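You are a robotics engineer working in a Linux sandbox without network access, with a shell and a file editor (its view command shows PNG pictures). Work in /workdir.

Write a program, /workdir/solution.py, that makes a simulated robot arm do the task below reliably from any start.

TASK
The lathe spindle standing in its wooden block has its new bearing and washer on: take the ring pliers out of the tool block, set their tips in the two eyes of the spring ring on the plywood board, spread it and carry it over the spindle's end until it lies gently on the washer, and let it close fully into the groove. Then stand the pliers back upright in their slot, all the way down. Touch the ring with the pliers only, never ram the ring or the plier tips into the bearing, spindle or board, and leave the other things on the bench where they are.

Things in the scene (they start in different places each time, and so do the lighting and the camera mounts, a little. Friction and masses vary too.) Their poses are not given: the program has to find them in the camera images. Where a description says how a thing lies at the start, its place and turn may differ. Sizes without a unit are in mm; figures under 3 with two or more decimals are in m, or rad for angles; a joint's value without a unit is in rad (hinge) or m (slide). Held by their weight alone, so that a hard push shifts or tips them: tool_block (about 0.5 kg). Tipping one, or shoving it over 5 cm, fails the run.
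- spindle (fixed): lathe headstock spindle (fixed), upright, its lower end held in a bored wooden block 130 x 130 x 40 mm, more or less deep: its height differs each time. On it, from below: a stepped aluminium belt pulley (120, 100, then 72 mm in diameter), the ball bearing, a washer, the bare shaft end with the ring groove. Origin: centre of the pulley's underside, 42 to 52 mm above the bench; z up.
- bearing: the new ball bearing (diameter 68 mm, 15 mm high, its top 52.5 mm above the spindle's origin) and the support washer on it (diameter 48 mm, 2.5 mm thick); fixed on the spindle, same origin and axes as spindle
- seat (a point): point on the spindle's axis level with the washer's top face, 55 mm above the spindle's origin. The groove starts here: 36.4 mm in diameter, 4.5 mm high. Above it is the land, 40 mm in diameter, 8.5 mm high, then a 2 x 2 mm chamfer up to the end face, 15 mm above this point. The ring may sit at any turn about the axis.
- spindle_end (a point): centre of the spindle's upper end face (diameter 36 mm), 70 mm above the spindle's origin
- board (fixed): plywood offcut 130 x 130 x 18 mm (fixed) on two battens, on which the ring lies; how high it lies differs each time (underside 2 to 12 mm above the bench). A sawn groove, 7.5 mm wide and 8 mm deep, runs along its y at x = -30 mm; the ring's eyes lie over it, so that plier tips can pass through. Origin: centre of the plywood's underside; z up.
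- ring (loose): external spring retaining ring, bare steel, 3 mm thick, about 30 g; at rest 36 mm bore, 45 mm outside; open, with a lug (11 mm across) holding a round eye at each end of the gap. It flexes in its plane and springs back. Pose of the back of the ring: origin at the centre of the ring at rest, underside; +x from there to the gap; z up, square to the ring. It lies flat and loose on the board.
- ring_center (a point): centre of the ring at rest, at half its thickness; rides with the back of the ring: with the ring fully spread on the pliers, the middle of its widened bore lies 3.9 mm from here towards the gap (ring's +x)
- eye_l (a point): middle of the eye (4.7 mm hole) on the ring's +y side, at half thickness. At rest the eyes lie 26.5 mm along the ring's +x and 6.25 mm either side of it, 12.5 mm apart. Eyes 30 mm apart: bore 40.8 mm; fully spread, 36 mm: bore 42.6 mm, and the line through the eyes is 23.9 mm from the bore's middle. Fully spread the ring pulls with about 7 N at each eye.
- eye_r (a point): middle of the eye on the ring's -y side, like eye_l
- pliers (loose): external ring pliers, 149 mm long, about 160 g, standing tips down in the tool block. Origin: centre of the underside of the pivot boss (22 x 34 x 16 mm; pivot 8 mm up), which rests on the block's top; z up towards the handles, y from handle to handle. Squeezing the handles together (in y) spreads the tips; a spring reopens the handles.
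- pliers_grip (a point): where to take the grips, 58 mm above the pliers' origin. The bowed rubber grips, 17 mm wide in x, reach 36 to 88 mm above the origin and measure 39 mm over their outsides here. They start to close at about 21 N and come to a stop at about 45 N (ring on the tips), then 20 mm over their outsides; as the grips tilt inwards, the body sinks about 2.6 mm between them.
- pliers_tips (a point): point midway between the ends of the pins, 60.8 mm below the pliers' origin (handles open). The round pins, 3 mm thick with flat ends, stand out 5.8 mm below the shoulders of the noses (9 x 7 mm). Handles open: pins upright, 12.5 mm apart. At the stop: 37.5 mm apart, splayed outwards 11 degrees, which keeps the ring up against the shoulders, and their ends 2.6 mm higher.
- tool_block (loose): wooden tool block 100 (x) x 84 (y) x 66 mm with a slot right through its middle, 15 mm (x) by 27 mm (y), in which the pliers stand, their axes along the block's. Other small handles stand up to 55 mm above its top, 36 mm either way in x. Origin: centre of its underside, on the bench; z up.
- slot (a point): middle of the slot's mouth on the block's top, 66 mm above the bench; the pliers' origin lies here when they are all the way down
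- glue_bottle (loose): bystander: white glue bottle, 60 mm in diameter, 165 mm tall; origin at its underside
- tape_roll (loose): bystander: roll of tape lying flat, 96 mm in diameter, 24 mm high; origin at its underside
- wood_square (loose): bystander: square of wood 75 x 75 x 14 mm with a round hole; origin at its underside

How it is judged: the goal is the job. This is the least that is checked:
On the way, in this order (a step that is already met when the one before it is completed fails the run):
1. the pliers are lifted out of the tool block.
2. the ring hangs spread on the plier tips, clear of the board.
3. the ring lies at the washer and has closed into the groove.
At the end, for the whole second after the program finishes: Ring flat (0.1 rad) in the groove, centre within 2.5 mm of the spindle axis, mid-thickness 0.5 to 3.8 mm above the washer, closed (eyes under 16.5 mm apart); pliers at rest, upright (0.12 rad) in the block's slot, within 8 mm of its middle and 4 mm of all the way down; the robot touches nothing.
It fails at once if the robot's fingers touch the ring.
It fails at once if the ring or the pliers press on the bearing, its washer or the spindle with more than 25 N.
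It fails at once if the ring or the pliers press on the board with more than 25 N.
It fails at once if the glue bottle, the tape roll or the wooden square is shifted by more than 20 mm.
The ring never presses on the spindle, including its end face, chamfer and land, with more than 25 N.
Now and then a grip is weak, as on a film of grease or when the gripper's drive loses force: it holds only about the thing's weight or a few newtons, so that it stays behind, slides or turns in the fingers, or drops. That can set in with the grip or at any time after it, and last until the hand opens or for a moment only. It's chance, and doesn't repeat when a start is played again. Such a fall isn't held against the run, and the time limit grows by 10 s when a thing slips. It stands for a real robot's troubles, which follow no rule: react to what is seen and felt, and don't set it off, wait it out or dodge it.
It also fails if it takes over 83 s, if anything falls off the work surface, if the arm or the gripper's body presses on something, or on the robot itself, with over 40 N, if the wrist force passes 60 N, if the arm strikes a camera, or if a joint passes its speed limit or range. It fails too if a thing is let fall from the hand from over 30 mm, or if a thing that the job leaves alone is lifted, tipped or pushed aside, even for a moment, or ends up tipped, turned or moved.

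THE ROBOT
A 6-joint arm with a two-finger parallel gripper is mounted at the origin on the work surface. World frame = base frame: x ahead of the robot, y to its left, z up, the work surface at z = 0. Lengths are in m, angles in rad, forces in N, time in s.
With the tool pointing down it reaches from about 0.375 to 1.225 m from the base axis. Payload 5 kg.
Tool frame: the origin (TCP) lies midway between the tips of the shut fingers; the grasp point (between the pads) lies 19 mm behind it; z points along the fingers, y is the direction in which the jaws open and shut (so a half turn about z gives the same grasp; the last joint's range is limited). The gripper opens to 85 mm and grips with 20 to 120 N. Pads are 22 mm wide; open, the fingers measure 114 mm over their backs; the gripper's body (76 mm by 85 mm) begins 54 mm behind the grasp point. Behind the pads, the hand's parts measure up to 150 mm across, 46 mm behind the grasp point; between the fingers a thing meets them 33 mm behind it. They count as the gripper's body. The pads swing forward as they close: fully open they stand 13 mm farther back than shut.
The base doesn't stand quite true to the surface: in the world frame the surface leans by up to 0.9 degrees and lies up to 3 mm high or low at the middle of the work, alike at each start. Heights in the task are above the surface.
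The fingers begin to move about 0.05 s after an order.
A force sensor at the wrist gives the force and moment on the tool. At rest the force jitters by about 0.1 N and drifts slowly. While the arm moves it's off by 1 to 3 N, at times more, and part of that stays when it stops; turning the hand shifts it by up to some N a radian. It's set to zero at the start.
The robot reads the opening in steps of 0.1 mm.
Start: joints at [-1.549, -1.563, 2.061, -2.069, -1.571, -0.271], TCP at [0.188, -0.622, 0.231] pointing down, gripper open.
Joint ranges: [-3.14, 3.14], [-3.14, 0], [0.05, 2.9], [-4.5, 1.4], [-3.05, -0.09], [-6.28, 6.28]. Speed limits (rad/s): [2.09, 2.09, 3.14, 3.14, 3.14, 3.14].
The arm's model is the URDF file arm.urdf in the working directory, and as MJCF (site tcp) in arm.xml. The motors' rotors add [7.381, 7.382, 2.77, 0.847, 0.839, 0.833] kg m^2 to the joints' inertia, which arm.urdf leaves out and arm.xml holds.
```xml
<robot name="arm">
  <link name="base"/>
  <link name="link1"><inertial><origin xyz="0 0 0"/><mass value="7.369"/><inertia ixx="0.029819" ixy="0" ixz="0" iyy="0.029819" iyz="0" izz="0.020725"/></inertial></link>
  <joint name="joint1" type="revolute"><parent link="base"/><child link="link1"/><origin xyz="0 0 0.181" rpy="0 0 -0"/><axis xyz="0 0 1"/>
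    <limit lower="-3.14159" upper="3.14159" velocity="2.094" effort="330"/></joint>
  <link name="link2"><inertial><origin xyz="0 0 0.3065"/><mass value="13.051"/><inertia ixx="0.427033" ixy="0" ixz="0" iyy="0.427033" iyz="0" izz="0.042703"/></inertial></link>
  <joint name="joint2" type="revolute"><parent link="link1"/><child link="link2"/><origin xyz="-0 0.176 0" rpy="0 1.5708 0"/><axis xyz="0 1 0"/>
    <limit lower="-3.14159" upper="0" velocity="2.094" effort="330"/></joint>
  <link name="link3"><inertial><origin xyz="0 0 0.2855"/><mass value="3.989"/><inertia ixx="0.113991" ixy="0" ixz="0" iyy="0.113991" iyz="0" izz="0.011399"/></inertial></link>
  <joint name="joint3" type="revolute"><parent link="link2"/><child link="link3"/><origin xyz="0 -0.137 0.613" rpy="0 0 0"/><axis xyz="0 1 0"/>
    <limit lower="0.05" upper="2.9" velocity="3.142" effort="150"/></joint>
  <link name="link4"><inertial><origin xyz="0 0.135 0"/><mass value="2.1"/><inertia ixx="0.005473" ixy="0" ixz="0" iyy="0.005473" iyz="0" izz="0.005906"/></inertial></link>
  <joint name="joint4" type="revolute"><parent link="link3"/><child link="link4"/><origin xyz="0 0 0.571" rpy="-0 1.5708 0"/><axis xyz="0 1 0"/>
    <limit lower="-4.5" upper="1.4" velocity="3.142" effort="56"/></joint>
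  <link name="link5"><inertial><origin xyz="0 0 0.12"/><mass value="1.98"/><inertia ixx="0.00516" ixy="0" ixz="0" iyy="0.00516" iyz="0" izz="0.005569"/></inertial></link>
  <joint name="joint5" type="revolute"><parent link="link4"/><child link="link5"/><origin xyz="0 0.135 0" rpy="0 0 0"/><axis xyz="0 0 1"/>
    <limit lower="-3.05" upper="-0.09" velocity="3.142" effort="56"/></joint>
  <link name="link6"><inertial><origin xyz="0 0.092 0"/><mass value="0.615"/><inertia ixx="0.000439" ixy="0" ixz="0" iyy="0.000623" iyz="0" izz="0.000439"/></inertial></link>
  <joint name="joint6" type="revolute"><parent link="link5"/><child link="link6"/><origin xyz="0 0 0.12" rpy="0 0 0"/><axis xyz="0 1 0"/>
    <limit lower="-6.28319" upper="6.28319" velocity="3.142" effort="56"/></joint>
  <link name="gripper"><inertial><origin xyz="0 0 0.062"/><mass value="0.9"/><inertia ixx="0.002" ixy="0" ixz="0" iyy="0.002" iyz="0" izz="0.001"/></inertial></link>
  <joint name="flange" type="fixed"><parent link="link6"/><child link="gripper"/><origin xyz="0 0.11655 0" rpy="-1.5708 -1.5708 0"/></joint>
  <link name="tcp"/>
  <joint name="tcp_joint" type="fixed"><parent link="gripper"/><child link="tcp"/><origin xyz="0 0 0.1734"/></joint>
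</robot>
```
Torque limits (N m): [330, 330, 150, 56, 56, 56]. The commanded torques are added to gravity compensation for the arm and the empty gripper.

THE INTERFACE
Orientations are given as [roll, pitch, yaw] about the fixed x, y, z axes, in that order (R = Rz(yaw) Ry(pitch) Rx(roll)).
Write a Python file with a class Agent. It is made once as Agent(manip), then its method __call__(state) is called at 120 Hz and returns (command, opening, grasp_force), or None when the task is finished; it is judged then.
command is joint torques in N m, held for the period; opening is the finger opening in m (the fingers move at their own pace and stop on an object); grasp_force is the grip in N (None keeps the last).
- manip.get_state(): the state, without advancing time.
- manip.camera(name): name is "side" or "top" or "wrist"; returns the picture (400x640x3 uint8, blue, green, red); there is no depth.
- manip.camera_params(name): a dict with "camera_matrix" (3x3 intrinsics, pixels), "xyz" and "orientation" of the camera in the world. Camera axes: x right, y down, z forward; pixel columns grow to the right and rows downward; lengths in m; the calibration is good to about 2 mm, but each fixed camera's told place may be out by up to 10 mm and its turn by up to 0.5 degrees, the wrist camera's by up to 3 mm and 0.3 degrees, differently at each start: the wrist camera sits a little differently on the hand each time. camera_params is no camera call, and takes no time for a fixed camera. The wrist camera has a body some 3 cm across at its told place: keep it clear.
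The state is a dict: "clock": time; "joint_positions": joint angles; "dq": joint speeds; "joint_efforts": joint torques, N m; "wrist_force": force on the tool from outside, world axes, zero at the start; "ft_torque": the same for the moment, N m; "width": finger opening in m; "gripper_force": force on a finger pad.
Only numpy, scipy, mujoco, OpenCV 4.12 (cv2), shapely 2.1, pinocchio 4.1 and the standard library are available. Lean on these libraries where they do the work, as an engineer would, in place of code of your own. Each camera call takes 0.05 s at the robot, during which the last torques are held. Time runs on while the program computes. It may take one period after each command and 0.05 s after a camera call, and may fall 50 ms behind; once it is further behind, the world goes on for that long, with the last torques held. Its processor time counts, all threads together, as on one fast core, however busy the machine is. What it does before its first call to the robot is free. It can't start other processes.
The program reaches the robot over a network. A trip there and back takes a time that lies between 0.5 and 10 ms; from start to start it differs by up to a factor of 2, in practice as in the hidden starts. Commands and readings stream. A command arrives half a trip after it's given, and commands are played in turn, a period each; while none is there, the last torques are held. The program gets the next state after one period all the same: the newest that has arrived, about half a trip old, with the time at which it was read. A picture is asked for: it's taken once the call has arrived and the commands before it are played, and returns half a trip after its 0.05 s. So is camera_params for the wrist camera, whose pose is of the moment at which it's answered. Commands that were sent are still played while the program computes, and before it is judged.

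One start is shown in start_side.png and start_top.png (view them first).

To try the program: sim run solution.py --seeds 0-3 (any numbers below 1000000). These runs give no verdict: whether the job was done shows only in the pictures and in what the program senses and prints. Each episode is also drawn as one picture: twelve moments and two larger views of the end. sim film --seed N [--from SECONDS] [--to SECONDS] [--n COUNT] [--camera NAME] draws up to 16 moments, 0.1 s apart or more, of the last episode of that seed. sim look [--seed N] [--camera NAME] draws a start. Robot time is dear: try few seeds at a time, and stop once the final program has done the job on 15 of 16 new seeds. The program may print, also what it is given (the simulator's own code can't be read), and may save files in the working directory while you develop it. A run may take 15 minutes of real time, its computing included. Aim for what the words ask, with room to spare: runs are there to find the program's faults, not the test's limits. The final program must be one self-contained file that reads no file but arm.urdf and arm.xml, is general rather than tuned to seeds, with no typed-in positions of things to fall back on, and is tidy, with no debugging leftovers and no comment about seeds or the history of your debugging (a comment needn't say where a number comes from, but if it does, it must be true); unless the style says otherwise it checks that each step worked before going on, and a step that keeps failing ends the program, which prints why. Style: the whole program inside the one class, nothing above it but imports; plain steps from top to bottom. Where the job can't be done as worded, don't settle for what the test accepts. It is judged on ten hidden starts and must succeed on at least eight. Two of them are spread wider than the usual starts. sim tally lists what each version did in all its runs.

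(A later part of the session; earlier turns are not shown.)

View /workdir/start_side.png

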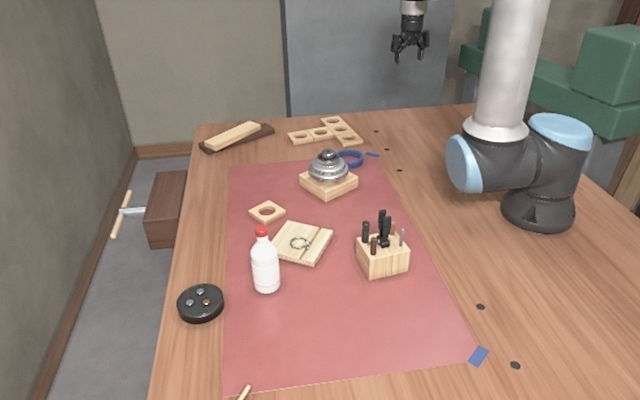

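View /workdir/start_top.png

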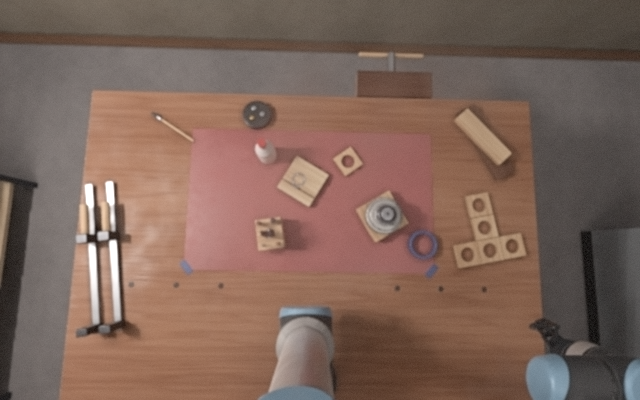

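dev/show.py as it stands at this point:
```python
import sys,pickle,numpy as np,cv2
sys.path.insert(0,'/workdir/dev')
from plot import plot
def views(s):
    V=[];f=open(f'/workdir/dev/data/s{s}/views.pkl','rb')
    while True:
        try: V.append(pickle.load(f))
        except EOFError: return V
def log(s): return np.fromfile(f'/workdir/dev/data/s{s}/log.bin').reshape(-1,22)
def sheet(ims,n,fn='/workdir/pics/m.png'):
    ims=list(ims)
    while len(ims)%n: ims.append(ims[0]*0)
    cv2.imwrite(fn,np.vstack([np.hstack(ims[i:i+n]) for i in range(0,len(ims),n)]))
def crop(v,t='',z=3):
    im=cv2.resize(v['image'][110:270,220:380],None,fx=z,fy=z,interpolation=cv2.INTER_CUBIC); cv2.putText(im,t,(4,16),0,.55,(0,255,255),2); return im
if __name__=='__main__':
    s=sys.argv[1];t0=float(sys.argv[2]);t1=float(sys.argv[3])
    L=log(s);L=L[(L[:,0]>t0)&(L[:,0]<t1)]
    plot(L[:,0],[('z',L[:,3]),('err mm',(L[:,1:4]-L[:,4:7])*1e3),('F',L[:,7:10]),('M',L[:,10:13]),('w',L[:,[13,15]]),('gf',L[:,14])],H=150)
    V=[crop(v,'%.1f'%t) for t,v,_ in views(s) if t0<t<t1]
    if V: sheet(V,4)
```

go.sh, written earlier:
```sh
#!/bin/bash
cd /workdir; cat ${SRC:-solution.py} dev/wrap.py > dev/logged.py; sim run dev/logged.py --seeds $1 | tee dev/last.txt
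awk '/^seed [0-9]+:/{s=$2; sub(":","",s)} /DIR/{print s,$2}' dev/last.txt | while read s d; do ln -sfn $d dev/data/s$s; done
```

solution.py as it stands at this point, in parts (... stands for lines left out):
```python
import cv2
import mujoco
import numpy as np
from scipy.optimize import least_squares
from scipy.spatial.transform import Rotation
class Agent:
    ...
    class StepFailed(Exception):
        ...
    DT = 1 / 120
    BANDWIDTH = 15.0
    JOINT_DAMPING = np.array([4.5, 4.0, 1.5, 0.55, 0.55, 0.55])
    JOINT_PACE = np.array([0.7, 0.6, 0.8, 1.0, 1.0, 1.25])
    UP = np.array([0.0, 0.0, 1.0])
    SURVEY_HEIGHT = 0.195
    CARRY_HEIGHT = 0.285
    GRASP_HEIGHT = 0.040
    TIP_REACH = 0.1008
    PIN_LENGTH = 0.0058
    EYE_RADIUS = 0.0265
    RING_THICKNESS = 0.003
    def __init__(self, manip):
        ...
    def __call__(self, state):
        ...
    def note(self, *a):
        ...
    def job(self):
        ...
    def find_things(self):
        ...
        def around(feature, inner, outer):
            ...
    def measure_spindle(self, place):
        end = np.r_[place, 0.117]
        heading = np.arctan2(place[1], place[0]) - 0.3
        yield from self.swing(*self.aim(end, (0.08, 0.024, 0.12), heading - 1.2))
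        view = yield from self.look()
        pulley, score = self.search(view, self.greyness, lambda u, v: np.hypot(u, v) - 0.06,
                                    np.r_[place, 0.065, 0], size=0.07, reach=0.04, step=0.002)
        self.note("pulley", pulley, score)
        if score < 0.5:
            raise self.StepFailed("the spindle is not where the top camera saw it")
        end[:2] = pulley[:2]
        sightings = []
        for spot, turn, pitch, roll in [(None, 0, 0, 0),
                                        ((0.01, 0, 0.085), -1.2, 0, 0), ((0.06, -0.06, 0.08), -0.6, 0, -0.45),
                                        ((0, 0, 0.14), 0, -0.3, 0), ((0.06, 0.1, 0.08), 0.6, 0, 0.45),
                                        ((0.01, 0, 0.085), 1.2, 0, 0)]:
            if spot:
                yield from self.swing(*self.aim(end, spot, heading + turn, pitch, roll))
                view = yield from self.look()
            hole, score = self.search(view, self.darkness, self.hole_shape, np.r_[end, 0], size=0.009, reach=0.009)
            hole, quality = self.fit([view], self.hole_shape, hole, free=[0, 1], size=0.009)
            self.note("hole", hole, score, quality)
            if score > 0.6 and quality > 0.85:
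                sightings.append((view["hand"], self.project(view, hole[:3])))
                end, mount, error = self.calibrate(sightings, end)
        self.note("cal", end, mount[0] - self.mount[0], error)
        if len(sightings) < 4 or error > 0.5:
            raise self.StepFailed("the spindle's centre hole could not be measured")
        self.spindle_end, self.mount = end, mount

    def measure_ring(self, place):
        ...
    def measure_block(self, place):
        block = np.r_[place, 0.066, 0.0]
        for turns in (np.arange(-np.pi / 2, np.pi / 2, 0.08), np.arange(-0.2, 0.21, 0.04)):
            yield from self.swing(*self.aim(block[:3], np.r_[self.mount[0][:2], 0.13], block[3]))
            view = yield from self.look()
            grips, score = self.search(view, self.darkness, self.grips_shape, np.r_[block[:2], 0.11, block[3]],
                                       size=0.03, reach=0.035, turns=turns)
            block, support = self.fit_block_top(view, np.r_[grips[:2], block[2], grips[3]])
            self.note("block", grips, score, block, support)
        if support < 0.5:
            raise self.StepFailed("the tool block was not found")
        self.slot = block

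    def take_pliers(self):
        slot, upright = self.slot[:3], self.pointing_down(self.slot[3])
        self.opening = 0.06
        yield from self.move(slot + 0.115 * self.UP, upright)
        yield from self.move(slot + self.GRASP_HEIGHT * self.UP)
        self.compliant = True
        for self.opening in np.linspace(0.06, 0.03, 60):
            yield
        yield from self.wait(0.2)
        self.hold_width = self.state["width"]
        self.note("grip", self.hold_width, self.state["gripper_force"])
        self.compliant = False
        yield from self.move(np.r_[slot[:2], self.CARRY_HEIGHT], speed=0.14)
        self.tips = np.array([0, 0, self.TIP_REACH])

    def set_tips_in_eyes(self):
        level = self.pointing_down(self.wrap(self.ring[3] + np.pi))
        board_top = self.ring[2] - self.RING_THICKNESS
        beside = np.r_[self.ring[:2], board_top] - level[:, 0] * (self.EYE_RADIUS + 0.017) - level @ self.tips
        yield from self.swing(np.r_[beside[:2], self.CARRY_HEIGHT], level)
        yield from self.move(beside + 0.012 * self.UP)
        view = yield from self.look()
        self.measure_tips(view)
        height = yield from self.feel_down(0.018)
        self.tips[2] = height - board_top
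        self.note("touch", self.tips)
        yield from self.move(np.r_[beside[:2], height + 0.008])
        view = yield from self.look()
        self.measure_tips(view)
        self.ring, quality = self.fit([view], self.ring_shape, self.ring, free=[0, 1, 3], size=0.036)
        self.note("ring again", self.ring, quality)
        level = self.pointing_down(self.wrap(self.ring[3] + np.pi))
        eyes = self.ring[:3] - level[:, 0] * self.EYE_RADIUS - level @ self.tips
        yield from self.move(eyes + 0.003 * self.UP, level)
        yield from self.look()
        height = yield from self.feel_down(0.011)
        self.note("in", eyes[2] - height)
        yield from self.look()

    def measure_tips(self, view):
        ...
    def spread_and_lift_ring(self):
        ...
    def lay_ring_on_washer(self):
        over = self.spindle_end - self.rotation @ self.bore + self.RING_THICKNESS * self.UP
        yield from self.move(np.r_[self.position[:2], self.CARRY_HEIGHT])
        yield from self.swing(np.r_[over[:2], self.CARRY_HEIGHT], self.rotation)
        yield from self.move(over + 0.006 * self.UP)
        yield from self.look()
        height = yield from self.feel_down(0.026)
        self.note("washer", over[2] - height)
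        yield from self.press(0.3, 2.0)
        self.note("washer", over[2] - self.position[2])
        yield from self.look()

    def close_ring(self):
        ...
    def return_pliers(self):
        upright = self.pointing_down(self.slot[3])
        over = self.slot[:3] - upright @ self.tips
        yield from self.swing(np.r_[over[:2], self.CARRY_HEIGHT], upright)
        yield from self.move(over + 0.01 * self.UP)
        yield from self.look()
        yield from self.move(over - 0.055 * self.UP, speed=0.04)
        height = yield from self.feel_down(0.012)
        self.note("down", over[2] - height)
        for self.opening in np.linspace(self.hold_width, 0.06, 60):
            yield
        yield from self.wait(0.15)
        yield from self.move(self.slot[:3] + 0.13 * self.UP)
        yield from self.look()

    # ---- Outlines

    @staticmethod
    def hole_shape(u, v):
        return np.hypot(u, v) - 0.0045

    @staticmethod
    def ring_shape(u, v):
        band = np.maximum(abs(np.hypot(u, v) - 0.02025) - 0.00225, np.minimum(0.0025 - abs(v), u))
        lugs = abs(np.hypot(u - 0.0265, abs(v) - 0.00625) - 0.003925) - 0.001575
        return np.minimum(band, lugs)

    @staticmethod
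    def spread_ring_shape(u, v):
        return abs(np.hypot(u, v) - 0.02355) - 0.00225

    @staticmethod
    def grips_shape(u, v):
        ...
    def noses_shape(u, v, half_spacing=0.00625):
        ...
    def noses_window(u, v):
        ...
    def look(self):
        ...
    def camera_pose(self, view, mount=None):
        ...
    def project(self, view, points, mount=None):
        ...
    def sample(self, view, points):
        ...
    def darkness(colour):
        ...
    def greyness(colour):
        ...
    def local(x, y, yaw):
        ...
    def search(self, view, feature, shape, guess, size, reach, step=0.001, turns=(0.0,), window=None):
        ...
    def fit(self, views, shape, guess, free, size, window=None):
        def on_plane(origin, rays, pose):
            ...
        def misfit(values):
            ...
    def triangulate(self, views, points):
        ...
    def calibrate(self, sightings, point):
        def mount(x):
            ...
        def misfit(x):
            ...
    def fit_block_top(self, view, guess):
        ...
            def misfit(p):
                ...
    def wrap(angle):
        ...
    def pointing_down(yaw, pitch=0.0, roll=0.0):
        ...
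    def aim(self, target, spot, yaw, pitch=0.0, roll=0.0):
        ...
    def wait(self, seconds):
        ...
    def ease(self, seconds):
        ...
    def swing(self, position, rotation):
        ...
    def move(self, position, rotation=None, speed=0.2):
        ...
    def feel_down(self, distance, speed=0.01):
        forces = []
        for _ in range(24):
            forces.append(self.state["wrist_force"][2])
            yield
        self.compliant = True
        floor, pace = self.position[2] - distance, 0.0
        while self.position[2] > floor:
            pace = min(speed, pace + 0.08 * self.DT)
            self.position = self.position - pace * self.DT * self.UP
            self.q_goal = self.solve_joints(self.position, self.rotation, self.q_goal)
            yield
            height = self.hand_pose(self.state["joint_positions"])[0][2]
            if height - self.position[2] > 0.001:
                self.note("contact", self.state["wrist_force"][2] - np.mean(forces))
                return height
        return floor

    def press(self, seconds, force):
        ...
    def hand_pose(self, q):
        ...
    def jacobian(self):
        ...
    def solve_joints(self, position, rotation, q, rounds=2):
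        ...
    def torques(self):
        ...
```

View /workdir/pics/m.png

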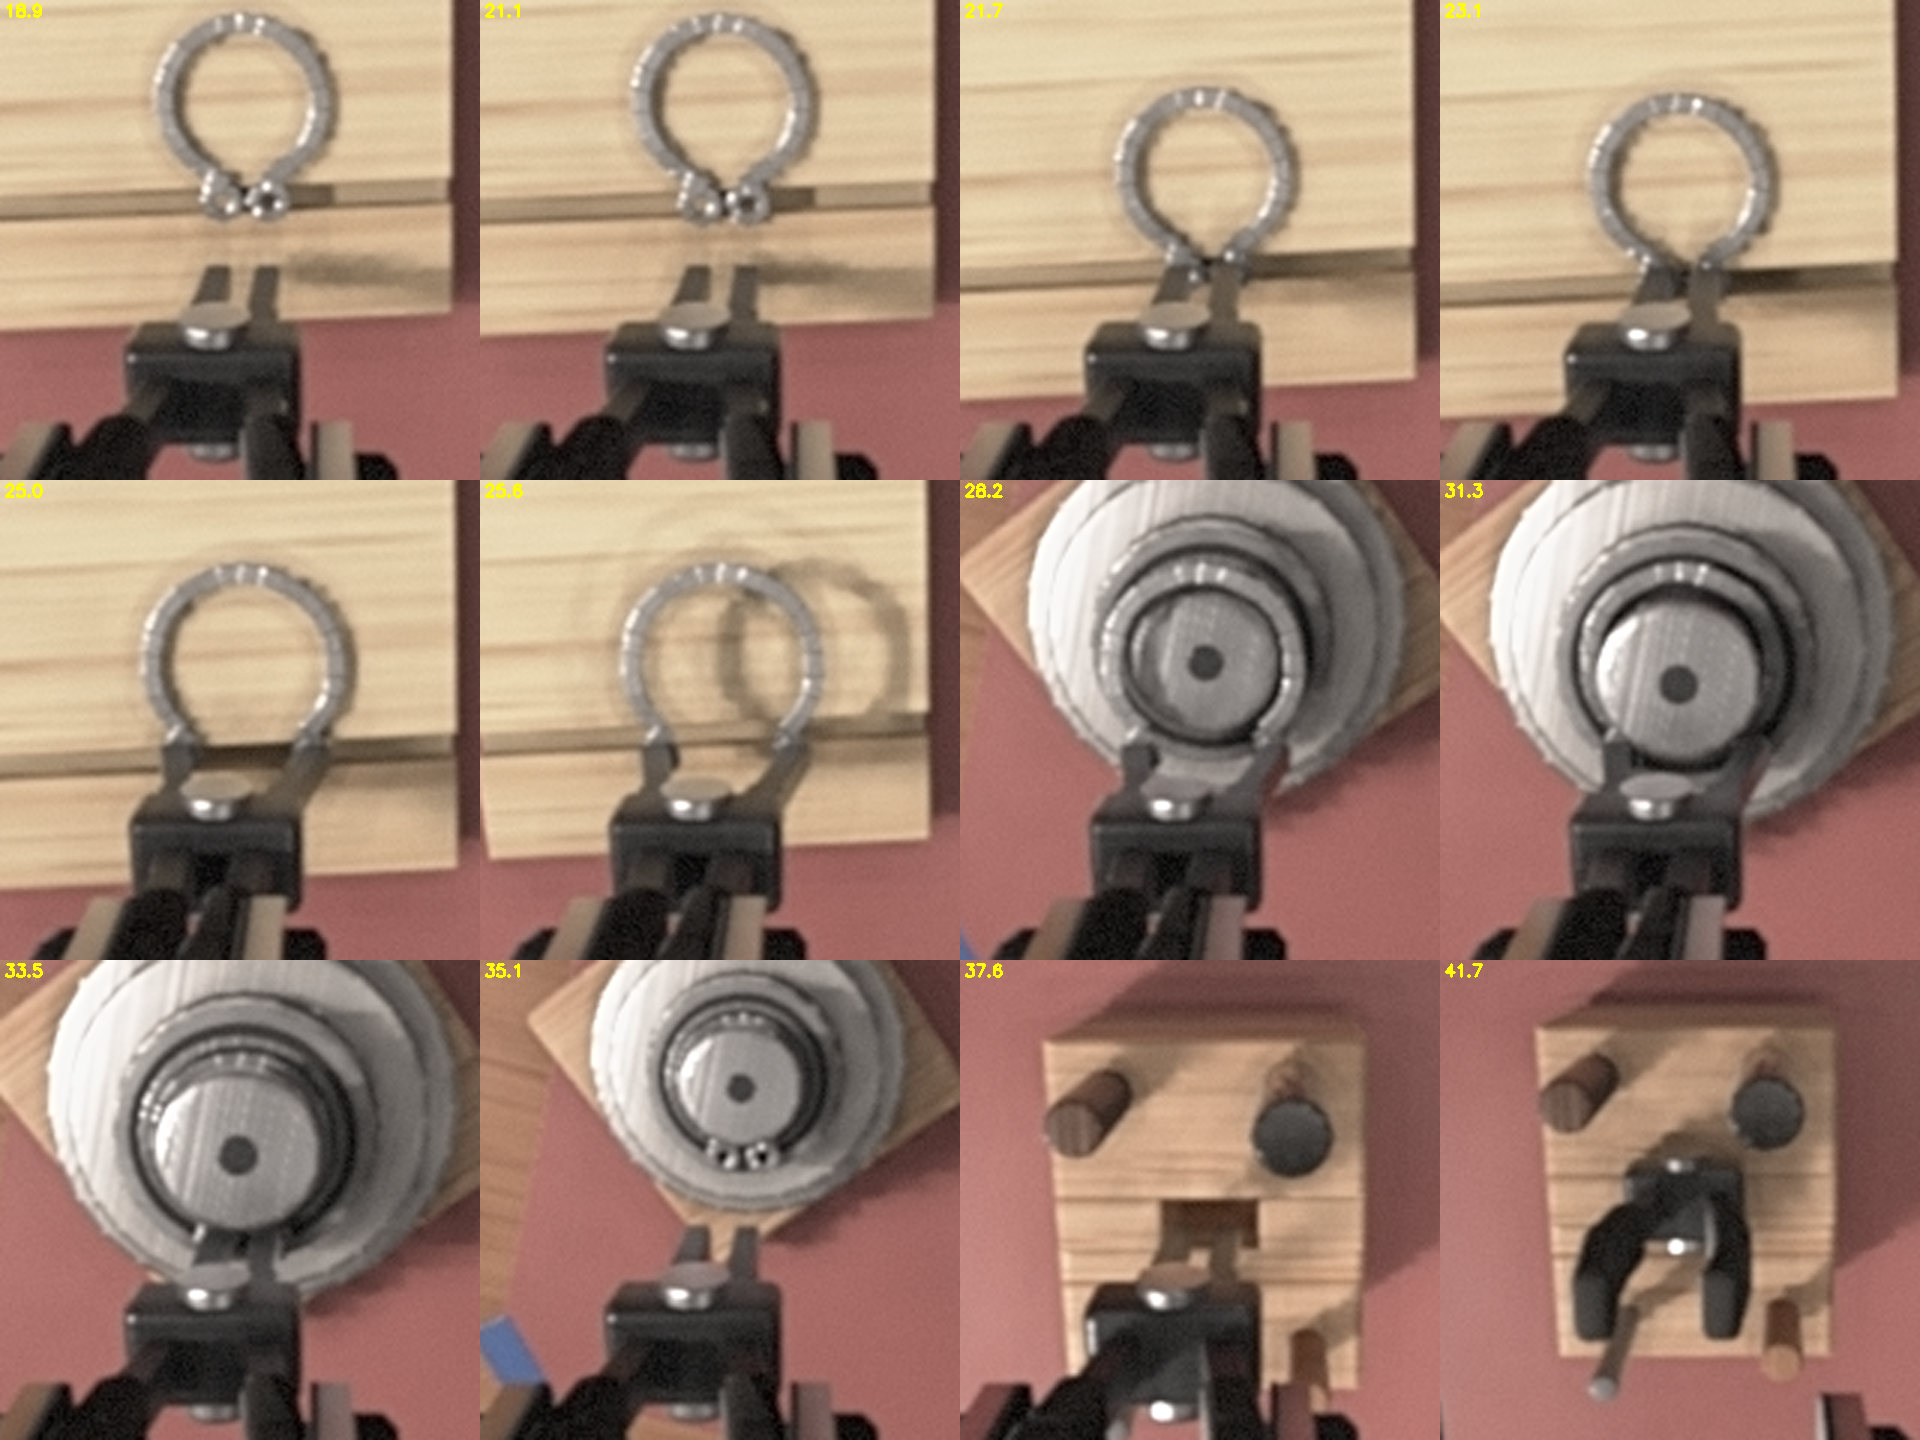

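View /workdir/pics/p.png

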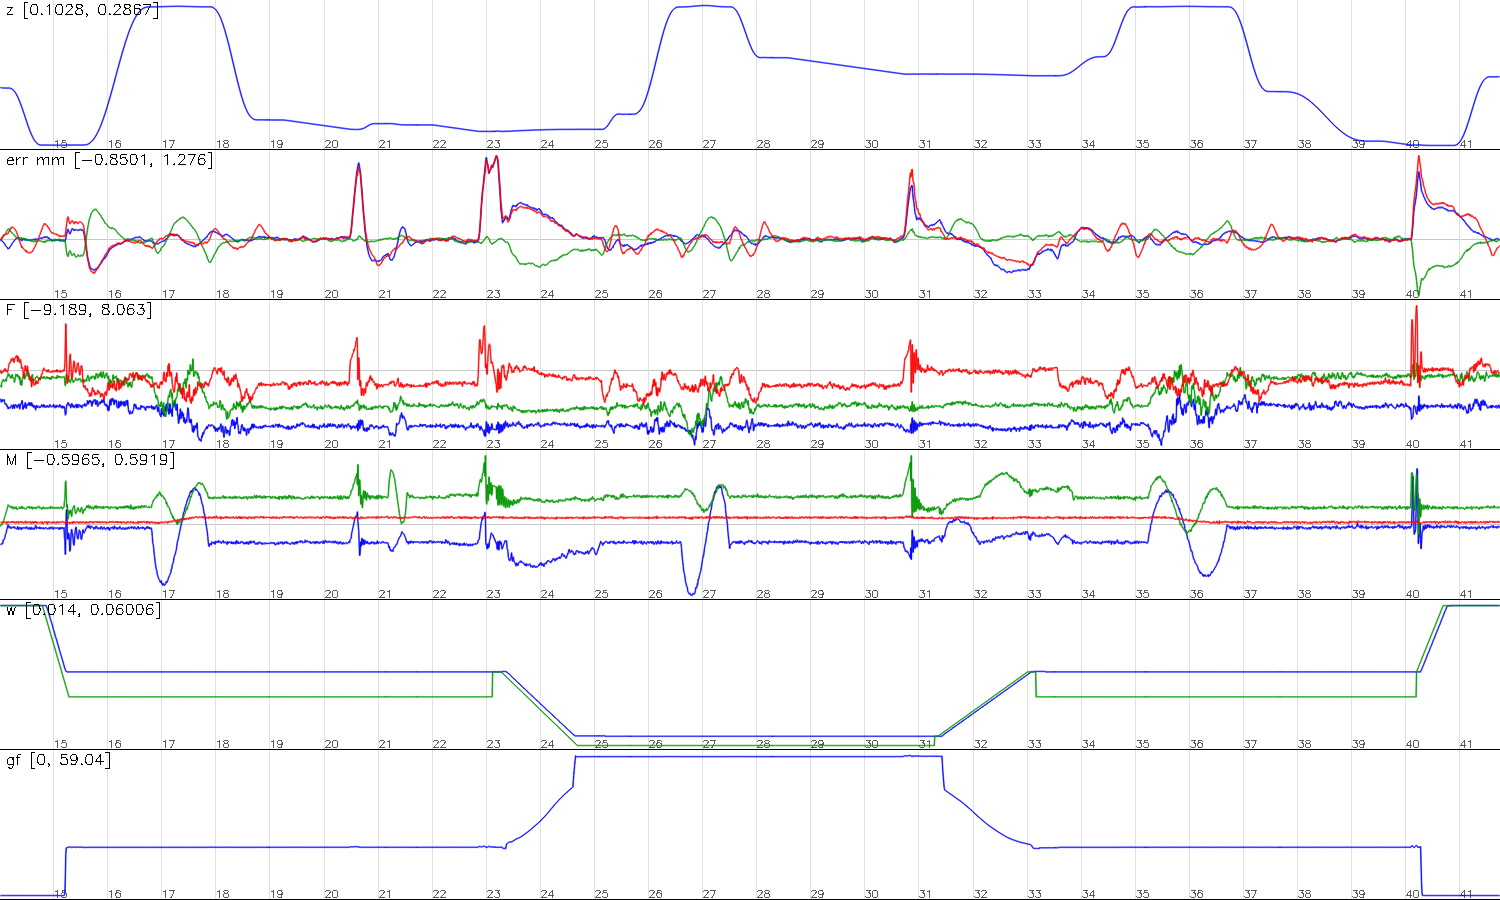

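```bash
cd /workdir; cat > dev/off.py <<'E'
import sys,time; sys.path[:0]=['/workdir','/workdir/dev']
from show import *
from solution import Agent
np.set_printoptions(precision=2,suppress=True,linewidth=200)
def ag(d):
    a=Agent.__new__(Agent); a.__dict__.update(d); return a
E
cat > dev/a.py <<'E'
from off import *
V=views(0); a=ag(V[-1][2])
for i,(t,v,d) in enumerate(V):
    if i in (6,7,10,11):
      for z in (0,-.001):
        t0=time.time(); r,q=a.fit([v],a.ring_shape,a.ring+[0,0,z,0],free=[0,1,3],size=.036); print(t,r*1e3,q,time.time()-t0)
      r,q=a.fit([v],a.ring_shape,a.ring,free=[0,1,2,3],size=.036); print('  z',r*1e3,q)
print(a.fit([V[6][1],V[7][1]],a.ring_shape,a.ring,free=[0,1,2,3],size=.036)[0]*1e3)
L=log(0)
for t,v,d in V:
    i=np.searchsorted(L[:,0],t); print(round(t,2),(L[i+1,1:4]-v['hand'][0])*1e3,L[i+1,0]-t,L[i+2,0]-t)
E
python3 dev/a.py
```

```text
9.3083 [ 555.38  116.44   26.53 3426.51] 0.9397324684922534 0.009372711181640625
9.3083 [ 555.23  116.93   25.53 3426.51] 0.9392705297040664 0.007653236389160156
  z [ 555.34  116.56   26.28 3426.51] 0.9397105300378144
10.6583 [ 555.47  116.4    26.53 3425.15] 0.9023137246806374 0.007668495178222656
10.6583 [ 555.29  116.07   25.53 3425.17] 0.9024416954494974 0.007150411605834961
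  z [ 555.37  116.24   26.02 3425.24] 0.9025060943322621
18.925 [ 555.47  115.81   26.53 3415.95] 0.9202907863528335 0.009148359298706055
18.925 [ 555.3   115.83   25.53 3416.36] 0.9203468641905405 0.009121417999267578
  z [ 555.39  115.82   26.05 3415.98] 0.9204984157335043
21.1 [ 555.45  115.78   26.53 3416.22] 0.9240442892256363 0.006642580032348633
21.1 [ 555.27  115.8    25.53 3416.28] 0.923917934703349 0.010947227478027344
  z [ 555.37  115.79   26.13 3416.22] 0.9242215437136795
[ 555.42  116.42   26.53 3425.97]
3.04 [-0.04  0.02  0.01] 0.06659999999999977 0.07499999999999973
3.73 [ 0.01 -0.14 -0.05] 0.07499999999999973 0.08329999999999993
4.67 [-0.01 -0.01  0.06] 0.07500000000000018 0.08330000000000037
5.83 [ 0.06 -0.    0.01] 0.06669999999999998 0.07499999999999929
6.97 [-0.08 -0.01 -0.05] 0.06669999999999998 0.07500000000000018
7.91 [0.04 0.04 0.01] 0.07500000000000018 0.08340000000000014
9.31 [-0.01 -0.04  0.02] 0.06670000000000087 0.07500000000000107
10.66 [0.03 0.07 0.02] 0.0666999999999991 0.07499999999999929
12.36 [-0.06 -0.07 -0.01] 0.07499999999999929 0.08340000000000103
13.37 [-0.   -0.    0.02] 0.06659999999999933 0.07500000000000107
18.93 [ 0.    0.01 -0.06] 0.06670000000000087 0.07499999999999929
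21.1 [0.03 0.   0.05] 0.06669999999999732 0.07499999999999929
21.67 [ 0.03 -0.02 -0.02] 0.07500000000000284 0.08330000000000126
23.11 [0.16 0.03 0.18] 0.06670000000000087 0.07499999999999929
25.04 [ 0.   -0.06 -0.  ] 0.0666000000000011 0.07500000000000284
25.61 [-0.04  0.    0.02] 0.07499999999999929 0.08340000000000103
28.24 [ 0.01  0.02 -0.07] 0.06659999999999755 0.07499999999999929
31.28 [ 0.06 -0.    0.02] 0.06670000000000087 0.07499999999999929
33.47 [-0.11  0.05 -0.04] 0.07499999999999574 0.08329999999999416
35.14 [0.04 0.02 0.15] 0.07500000000000284 0.08330000000000126
37.63 [ 0.01 -0.01 -0.05] 0.06670000000000442 0.07500000000000284
Traceback (most recent call last):
  File "/workdir/dev/a.py", line 11, in <module>
    i=np.searchsorted(L[:,0],t); print(round(t,2),(L[i+1,1:4]-v['hand'][0])*1e3,L[i+1,0]-t,L[i+2,0]-t)
                                                   ~^^^^^^^^^
IndexError: index 4846 is out of bounds for axis 0 with size 4846
```

```bash
cd /workdir; cat > dev/a.py <<'E'
from off import *
import mujoco
from scipy.spatial.transform import Rotation as Ro
V=views(0); a=ag(V[-1][2]); a.model=mujoco.MjModel.from_xml_path('arm.xml'); a.data=mujoco.MjData(a.model)
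print(a.mount[0]*1e3, Ro.from_matrix(V[0][2]['mount'][1].T@a.mount[1]).as_rotvec()*1e3)
for f,idx in (('p1',(4,5,6,7,9)),('p3',(1,3,5,12,18,19))):
  log,p=pickle.load(open(f'dev/data/{f}.pkl','rb'))
  for i in idx:
    v=dict(image=p[i][1],hand=a.hand_pose(p[i][2]),lens=a.lens)
    r,q=a.fit([v],a.ring_shape,a.ring,free=[0,1,3],size=.036); print(f,i,r*1e3,q)
E
python3 dev/a.py
```

```text
[  81.7    21.95 -141.6 ] [2.07 2.28 2.73]
p1 4 [ 555.77  115.78   26.53 3410.94] 0.8666523928764328
p1 5 [ 555.6   115.98   26.53 3428.74] 0.9190702790229294
p1 6 [ 555.49  116.04   26.53 3429.49] 0.9348181844678377
p1 7 [ 555.27  116.08   26.53 3425.54] 0.9368149441944084
p1 9 [ 555.44  116.88   26.53 3438.15] 0.905438588155389
p3 1 [ 555.4   116.86   26.53 3438.07] 0.9173052467227383
p3 3 [ 555.26  116.33   26.53 3435.43] 0.9333134551341333
p3 5 [ 555.4   116.95   26.53 3446.87] 0.9009147684298705
p3 12 [ 555.49  116.89   26.53 3426.59] 0.886179242210943
p3 18 [ 555.51  115.87   26.53 3406.75] 0.8701549485299822
p3 19 [ 555.49  115.74   26.53 3415.65] 0.9089578400471742
```

```bash
cd /workdir; python3 - <<'E'
s=open('solution.py').read()
s=s.replace("""            if height - self.position[2] > 0.001:
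                self.note("contact", self.state["wrist_force"][2] - np.mean(forces))
                return height""","""            lag, force = height - self.position[2], self.state["wrist_force"][2] - np.mean(forces)
            if lag > 0.001 or (lag > 0.00025 and force > 1.0):
                self.note("contact", lag, force)
                return height""")
open('solution.py','w').write(s)
E
dev/go.sh 1-4 | grep -v -e hole -e DIR
```

```text
seed 1: ran (13.56 s)
  peaks (forces smoothed over 0.04 s; joint_speed as a share of its limit): {'wrist_N': 2.84, 'joint_speed': 0.63}
  printed:
    0.1 top [[ 606.   12.]
     [ 586.  276.]
     [ 630. -172.]]
    2.3 pulley [614.  -2.  65.   0.] 968.07
    7.2 cal [613.49  -3.88 114.17] [0.8  0.9  1.36] 24.72
    8.4 ring search [ 594.  257.   28. 3000.] 817.18
    9.7 ring [ 594.  257.   28. 3000.] 828.2 [ 593.63  256.86   27.83 3025.91] 880.55
    11.3 block [ 631.  -182.   110.  -370.8] 555.36 [ 631.52 -184.68   64.67 -340.65] 400.0
    12.2 block [ 631.91 -180.57  110.   -340.65] 607.17 [ 632.52 -182.75   52.94 -305.62] 400.0
    Stopped at 12.2 s: the tool block was not found
seed 2: ran (40.13 s)
  peaks (forces smoothed over 0.04 s; joint_speed as a share of its limit): {'wrist_N': 3.96, 'joint_speed': 0.73}
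  printed:
    0.1 top [[ 466. -352.]
     [ 610.    8.]
     [ 586.  216.]]
    1.5 pulley [ 458. -348.   65.    0.] 942.58
    6.5 cal [ 458.75 -351.96  116.33] [1.44 0.03 0.65] 47.64
    7.7 ring search [ 603.    2.   28. 2400.] 853.92
    9.0 ring [ 602.95    5.36   21.39 2400.  ] 836.86 [ 603.23    5.83   22.05 2499.46] 921.62
    9.9 block [ 575.   213.   110.  -290.8] 735.6 [ 574.38  214.32   64.12 -349.9 ] 891.67
    10.8 block [ 573.69  212.44  110.   -349.9 ] 757.44 [ 574.42  214.22   64.32 -349.56] 916.67
    12.9 grip 38.22 20378.25
    16.1 tips [ -0.72   0.61 100.8 ] 6.07 951.28 968.88
    17.5 contact 0.27 2682.01
    17.5 touch [ -0.72   0.61 101.98]
    18.0 tips [ -1.13   0.45 101.98] 6.09 947.14 965.39
    18.0 ring again [ 602.67    5.07   22.05 2491.29] 914.92
    19.8 contact 0.28 5404.34
    19.8 in 5.72
    21.8 spread 16.9 58567.03 [582.75  20.78 120.96]
    22.5 bore 2.73 [22.77  0.45 98.91] [23.31  0.52 98.91] 950.1
    27.8 contact 0.27 3035.15
    27.8 washer 14.98
    28.1 washer 14.93
    30.3 closed 38.22 20096.34 [-1.91  1.45 -2.1 ]
    37.2 contact 0.32 6422.09
    37.2 down 61.76
seed 3: ran (42.08 s)
  peaks (forces smoothed over 0.04 s; joint_speed as a share of its limit): {'wrist_N': 3.57, 'joint_speed': 0.64}
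  printed:
    0.1 top [[ 494.   52.]
     [ 478.  276.]
     [ 550. -232.]]
    2.3 pulley [492.  56.  65.   0.] 987.09
    7.4 cal [493.08  56.61 119.59] [-0.87 -0.87  2.03] 38.84
    8.5 ring search [ 481.  302.   28. 2600.] 893.15
    9.9 ring [ 480.12  303.66   24.96 2600.  ] 865.63 [ 479.91  303.7    25.52 2625.59] 907.97
    12.1 block [ 547.  -217.   110.    29.2] 758.02 [ 547.11 -216.76   64.08   18.31] 858.33
    12.7 block [ 547.15 -218.76  110.     18.31] 784.01 [ 547.   -216.81   64.36   17.47] 825.0
    14.8 grip 38.22 20376.03
    18.6 tips [ -0.82   0.44 100.8 ] 6.03 933.93 956.49
    20.1 contact 0.27 3635.59
    20.1 touch [ -0.82   0.44 102.07]
    20.6 tips [ -1.38   0.26 102.07] 6.06 792.62 878.61
    20.6 ring again [ 479.72  303.38   25.52 2623.9 ] 935.34
    22.4 contact 0.27 6317.44
    22.4 in 5.73
    24.3 spread 16.9 58574.39 [458.02 316.04 124.51]
    25.0 bore 2.72 [22.52  0.26 99.  ] [23.33  0.23 99.  ] 958.21
    30.2 contact 0.3 3586.31
    30.2 washer 15.61
    30.5 washer 15.53
    32.7 closed 38.22 20113.76 [-2.09  1.19 -2.1 ]
    39.2 contact 0.26 7366.73
    39.2 down 61.9
seed 4: ran (39.5 s)
  peaks (forces smoothed over 0.04 s; joint_speed as a share of its limit): {'wrist_N': 3.77, 'joint_speed': 0.64}
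  printed:
    0.1 top [[ 630. -228.]
     [ 518.  -84.]
     [ 650.  168.]]
    1.8 pulley [ 642. -232.   65.    0.] 958.74
    6.6 cal [ 643.16 -232.82  112.93] [-0.64 -0.29 -1.54] 39.58
    7.7 ring search [ 518. -102.   28. 2600.] 872.03
    9.1 ring [ 518. -102.   28. 2600.] 849.3 [ 517.96 -101.47   28.74 2692.61] 928.81
    10.0 block [652.  168.  110.  -50.8] 759.07 [652.58 169.75  62.97 -23.12] 875.0
    10.6 block [652.54 167.75 110.   -23.12] 756.68 [652.68 169.75  63.03 -23.02] 825.0
    12.8 grip 38.22 20348.85
    16.1 tips [ -0.96   0.37 100.8 ] 6.03 954.62 969.03
    17.6 contact 0.28 3288.33
    17.6 touch [ -0.96   0.37 101.33]
    18.1 tips [ -1.27   0.26 101.33] 6.07 912.07 937.76
    18.1 ring again [ 517.91 -101.89   28.74 2688.21] 945.18
    19.9 contact 0.34 4984.84
    19.9 in 5.74
    21.9 spread 17.03 58561.63 [495.34 -90.6  126.93]
    22.6 bore 2.67 [22.63  0.26 98.2 ] [23.27  0.33 98.2 ] 958.45
    27.6 contact 0.26 2929.64
    27.6 washer 15.58
    27.9 washer 15.53
    30.1 closed 38.22 20110.62 [-2.16  1.05 -2.07]
    36.6 contact 0.31 6269.37
    36.6 down 61.1
seed 1 drawn, picture: /workdir/pics/film_11_1.png
seed 2 drawn, picture: /workdir/pics/film_11_2.png
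seed 3 drawn, picture: /workdir/pics/film_11_3.png
seed 4 drawn, picture: /workdir/pics/film_11_4.png
4 run
```

```bash
cd /workdir; cat > dev/a.py <<'E'
from off import *
ims=[]
for s in (1,2,3,4):
    V=views(s)
    ims.append(cv2.resize(V[9][1]['image'][10:170,248:408],None,fx=3,fy=3,interpolation=cv2.INTER_CUBIC))
for s in (2,3,4):
    V=views(s); ims+=[crop(V[i][1],f'{s} {V[i][0]:.1f}') for i in (10,11,19,21)]
sheet(ims,4)
E
python3 dev/a.py
```

View /workdir/pics/m.png

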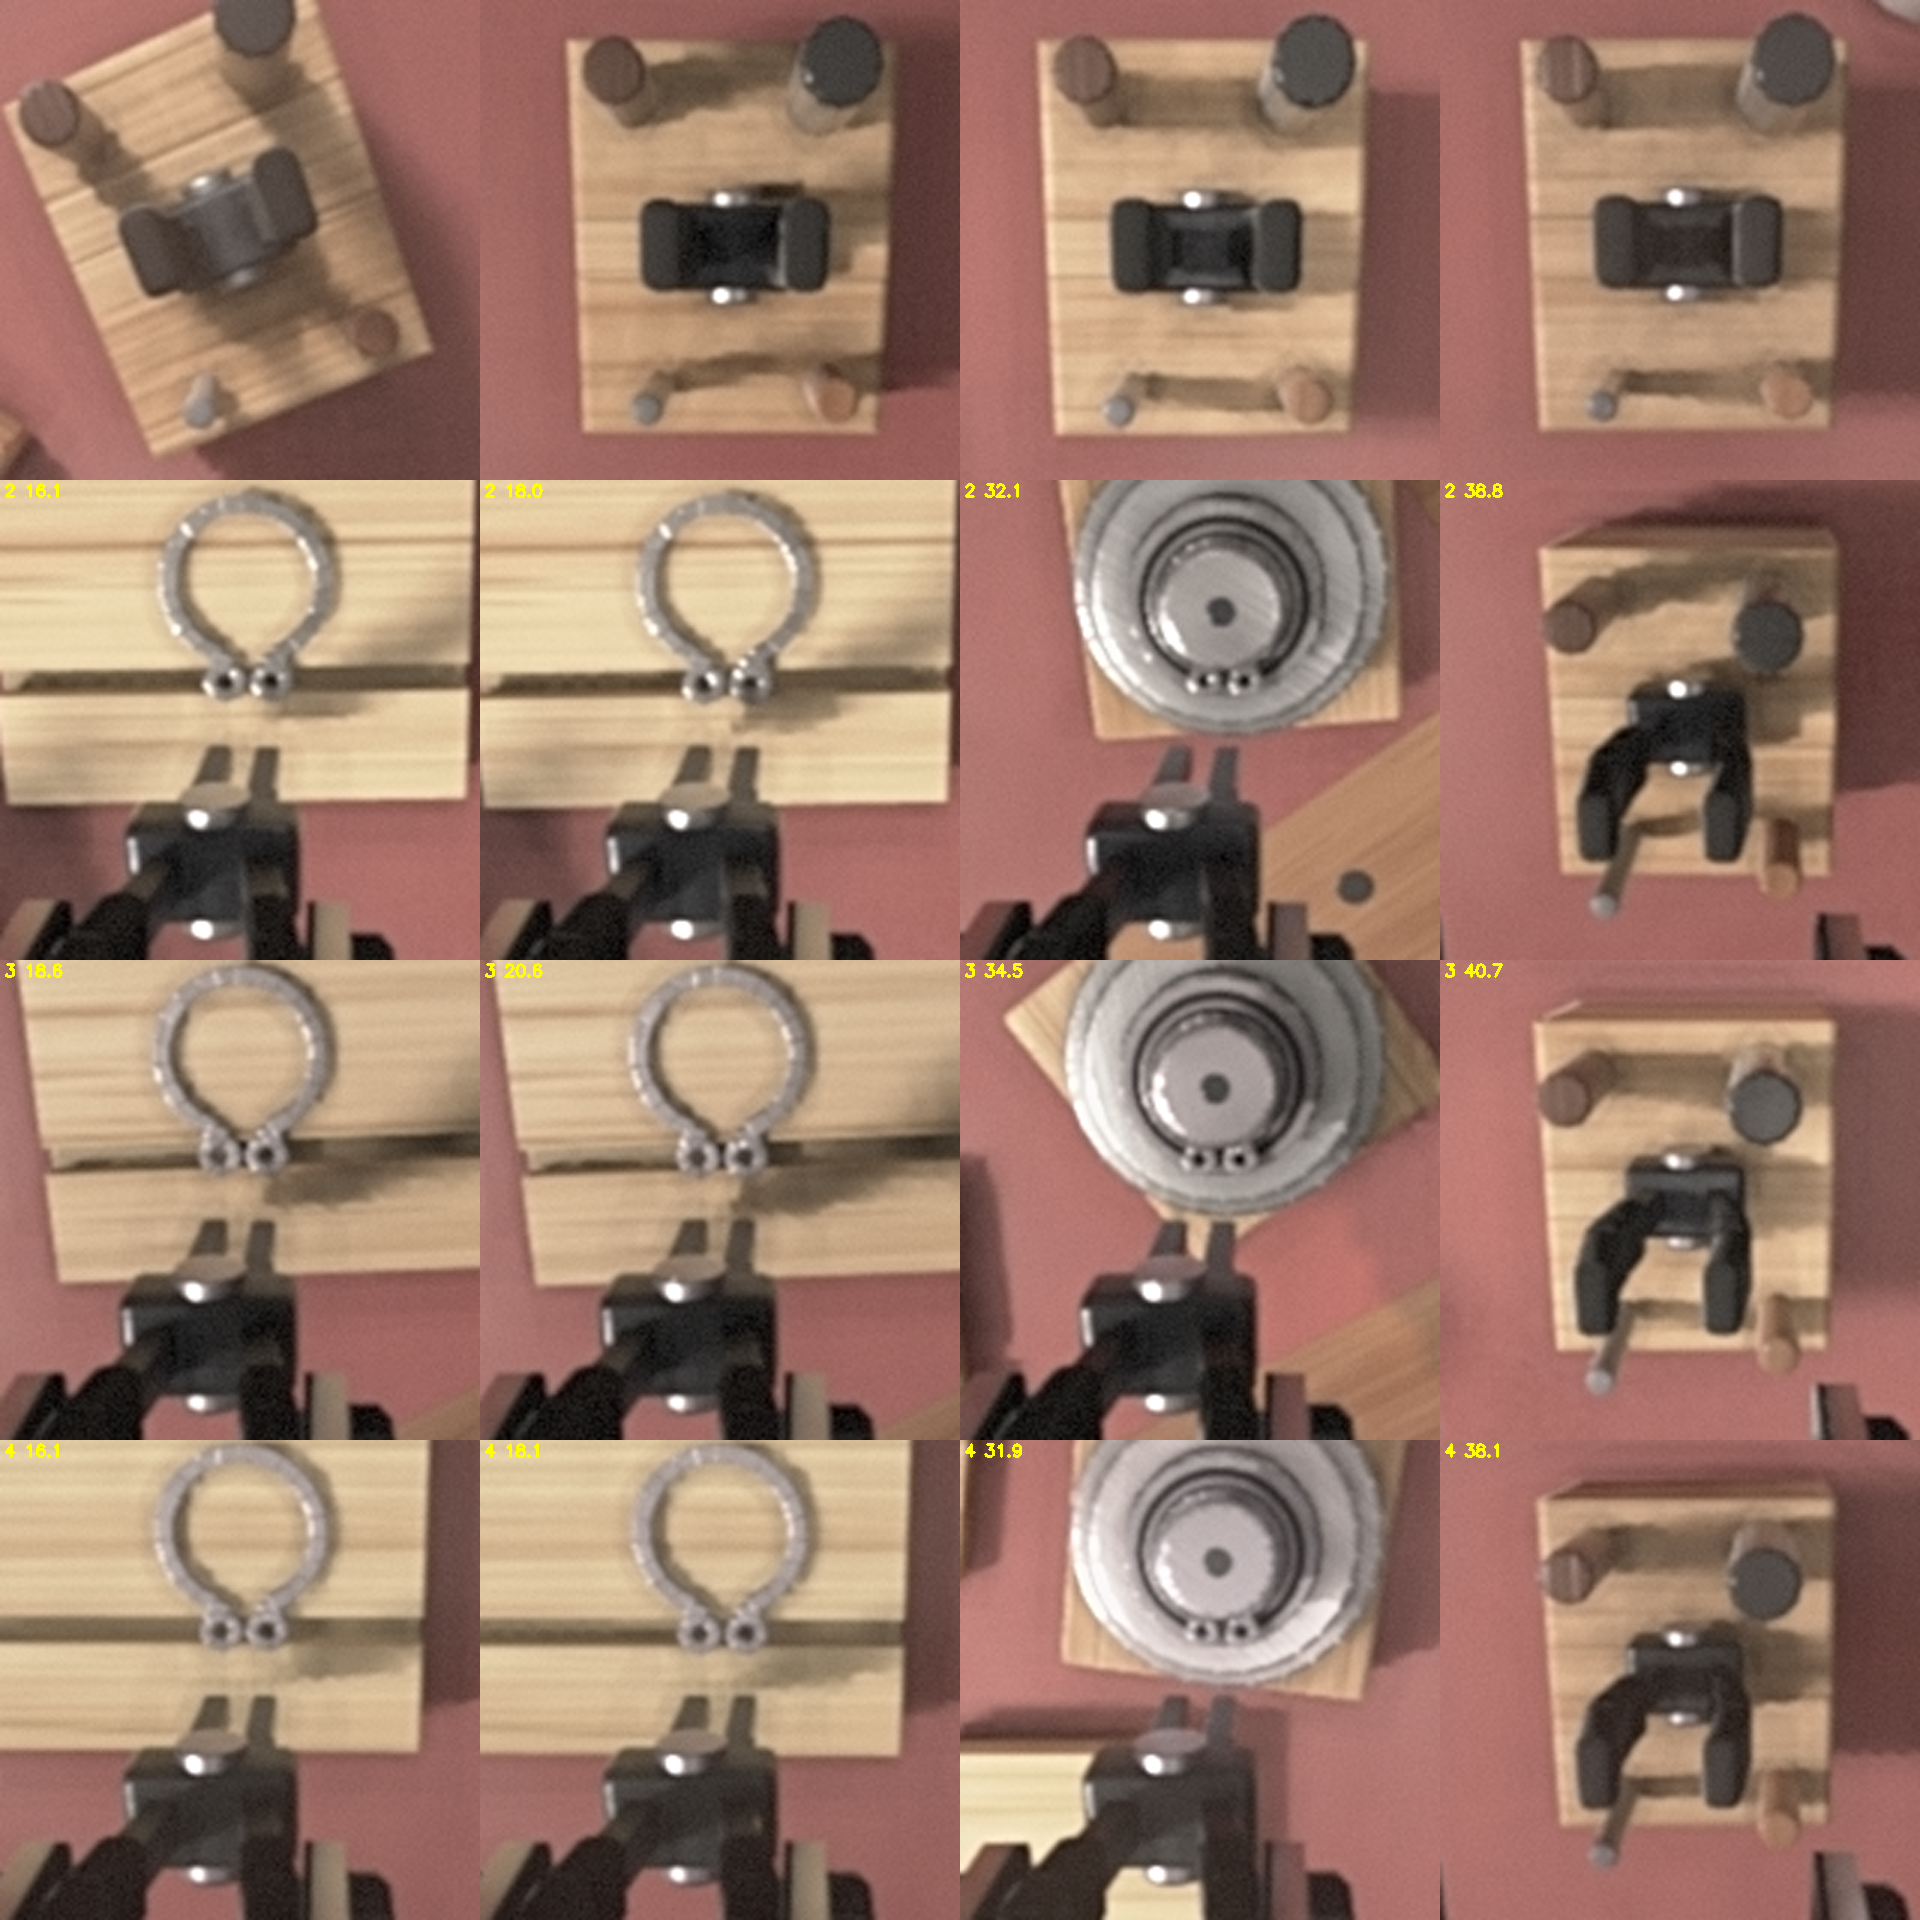

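```bash
cd /workdir; python3 - <<'E'
s=open('solution.py').read()
s=s.replace('''            grips, score = self.search(view, self.darkness, self.grips_shape, np.r_[block[:2], 0.11, block[3]],
                                       size=0.03, reach=0.035, turns=turns)
            block, support = self.fit_block_top(view, np.r_[grips[:2], block[2], grips[3]])
''','''            grips, score = self.search(view, self.blackness, self.grips_shape, np.r_[block[:2], 0.125, block[3]],
                                       size=0.026, reach=0.035, turns=turns)
            block, support = max((self.fit_block_top(view, np.r_[grips[:2], 0.066, grips[3] + turn])
                                  for turn in (-0.15, 0, 0.15)), key=lambda found: found[1])
''')
s=s.replace('''    @staticmethod
    def greyness''','''    @staticmethod
    def blackness(colour):
        return -(colour[..., 2] - colour[..., 0]).clip(5, 35) - 0.2 * colour.mean(-1).clip(60, 130)

    @staticmethod
    def greyness''')
s=s.replace('''        yield from self.move(beside + 0.012 * self.UP)
        view = yield from self.look()
        self.measure_tips(view)
        height = yield from self.feel_down(0.018)
''','''        yield from self.look()
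        sight = level @ (self.mount[0] - self.tips)
        sight *= 0.03 / sight[2]
        yield from self.move(beside + sight)
        view = yield from self.look()
        self.measure_tips(view)
        yield from self.move(beside + 0.005 * self.UP)
        height = yield from self.feel_down(0.011)
''').replace("yield from self.move(np.r_[beside[:2], height + 0.008])","yield from self.move(beside + sight)")
s=s.replace('''        yield from self.move(eyes + 0.003 * self.UP, level)
        yield from self.look()
''','''        yield from self.move(eyes + 0.003 * self.UP, level)
''')
s=s.replace('''        yield from self.move(over + 0.006 * self.UP)
''','''        yield from self.look()
        yield from self.move(over + 0.005 * self.UP)
''')
s=s.replace('''        yield from self.move(over + 0.01 * self.UP)
''','''        yield from self.look()
        yield from self.move(over + 0.01 * self.UP)
''')
s=s.replace('''        self.tips = np.array([0, 0, self.TIP_REACH])
''','''        self.tips = np.array([0, 0, self.TIP_REACH])
        yield from self.look()
''')
open('solution.py','w').write(s)
E
cat > dev/a.py <<'E'
from off import *
for s in range(5):
  V=views(s); a=ag(V[-1][2])
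  for i in (8,9):
    v=V[i][1]; o=a.camera_pose(v)[0]; t0=time.time()
    g,sc=a.search(v,a.blackness,a.grips_shape,np.r_[o[:2],.125,0],size=.026,reach=.035,turns=np.arange(-np.pi/2,np.pi/2,.08))
    t1=time.time()
    print(s,g*1e3,sc,[(np.round(r[0]*1e3,1),round(r[1],2)) for r in (a.fit_block_top(v,np.r_[g[:2],.066,g[3]+t]) for t in (-.15,0,.15))],t1-t0,time.time()-t1)
E
python3 dev/a.py
```

```text
0 [ 522.01 -236.99  125.   -530.8 ] 0.9304253 [(array([ 521.2, -235.1,   63.6, -497. ]), np.float64(0.85)), (array([ 521.2, -235.1,   63.5, -496.2]), np.float64(0.86)), (array([ 521.2, -235.1,   63.5, -496.7]), np.float64(0.85))] 0.01649761199951172 0.041291236877441406
0 [ 522.21 -236.06  125.   -450.8 ] 0.95188665 [(array([ 521.2, -235.1,   63.2, -498.9]), np.float64(0.9)), (array([ 521.2, -235.1,   63.3, -498.4]), np.float64(0.88)), (array([ 521.2, -235.1,   63.3, -497.9]), np.float64(0.88))] 0.008734703063964844 0.030637741088867188
1 [ 635.02 -183.01  125.     29.2 ] 0.89280826 [(array([ 636.3, -181.4,   64.3,   41.3]), np.float64(0.94)), (array([ 636.3, -181.4,   64.4,   41.5]), np.float64(0.95)), (array([ 636.3, -181.4,   64.4,   41.7]), np.float64(0.95))] 0.008999109268188477 0.030343294143676758
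1 [ 635.53 -181.69  125.     29.2 ] 0.89595896 [(array([ 636.3, -181.4,   64.1,   40.3]), np.float64(0.92)), (array([ 636.3, -181.4,   64.2,   39.7]), np.float64(0.95)), (array([ 636.3, -181.4,   64.2,   40.4]), np.float64(0.93))] 0.008589506149291992 0.02759075164794922
2 [ 575.08  212.87  125.   -290.8 ] 0.92216 [(array([ 574.4,  214.3,   64.2, -349.8]), np.float64(0.88)), (array([ 574.4,  214.3,   64. , -350.5]), np.float64(0.89)), (array([ 574.3,  214.3,   64.1, -350.8]), np.float64(0.88))] 0.009749412536621094 0.029421091079711914
2 [ 574.39  213.33  125.   -290.8 ] 0.94310474 [(array([ 574.4,  214.2,   64.2, -349.8]), np.float64(0.92)), (array([ 574.4,  214.2,   64.3, -349.6]), np.float64(0.92)), (array([ 574.4,  214.3,   64.2, -349.7]), np.float64(0.88))] 0.008731603622436523 0.028739213943481445
3 [ 547.   -216.99  125.     29.2 ] 0.94430715 [(array([ 547.1, -216.8,   64.1,   18.7]), np.float64(0.86)), (array([ 547.1, -216.7,   64.1,   18.6]), np.float64(0.86)), (array([ 547.1, -216.7,   64.1,   18.7]), np.float64(0.85))] 0.008656501770019531 0.02945852279663086
3 [ 547.12 -217.78  125.     29.2 ] 0.96295244 [(array([ 547. , -216.8,   64.5,   16.9]), np.float64(0.81)), (array([ 547. , -216.8,   64.3,   17.1]), np.float64(0.82)), (array([ 547. , -216.8,   64.3,   16.2]), np.float64(0.84))] 0.009056806564331055 0.027171850204467773
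4 [652.99 168.8  125.   -50.8 ] 0.9521612 [(array([652.6, 169.7,  63.2, -22.7]), np.float64(0.87)), (array([652.6, 169.7,  63.1, -23.3]), np.float64(0.88)), (array([652.6, 169.7,  63. , -23.8]), np.float64(0.88))] 0.008749961853027344 0.025858640670776367
4 [652.56 168.74 125.   -50.8 ] 0.95357776 [(array([652.7, 169.8,  63. , -22.5]), np.float64(0.82)), (array([652.7, 169.8,  63. , -23.2]), np.float64(0.83)), (array([652.7, 169.8,  63. , -23.1]), np.float64(0.82))] 0.008594036102294922 0.028184890747070312
```

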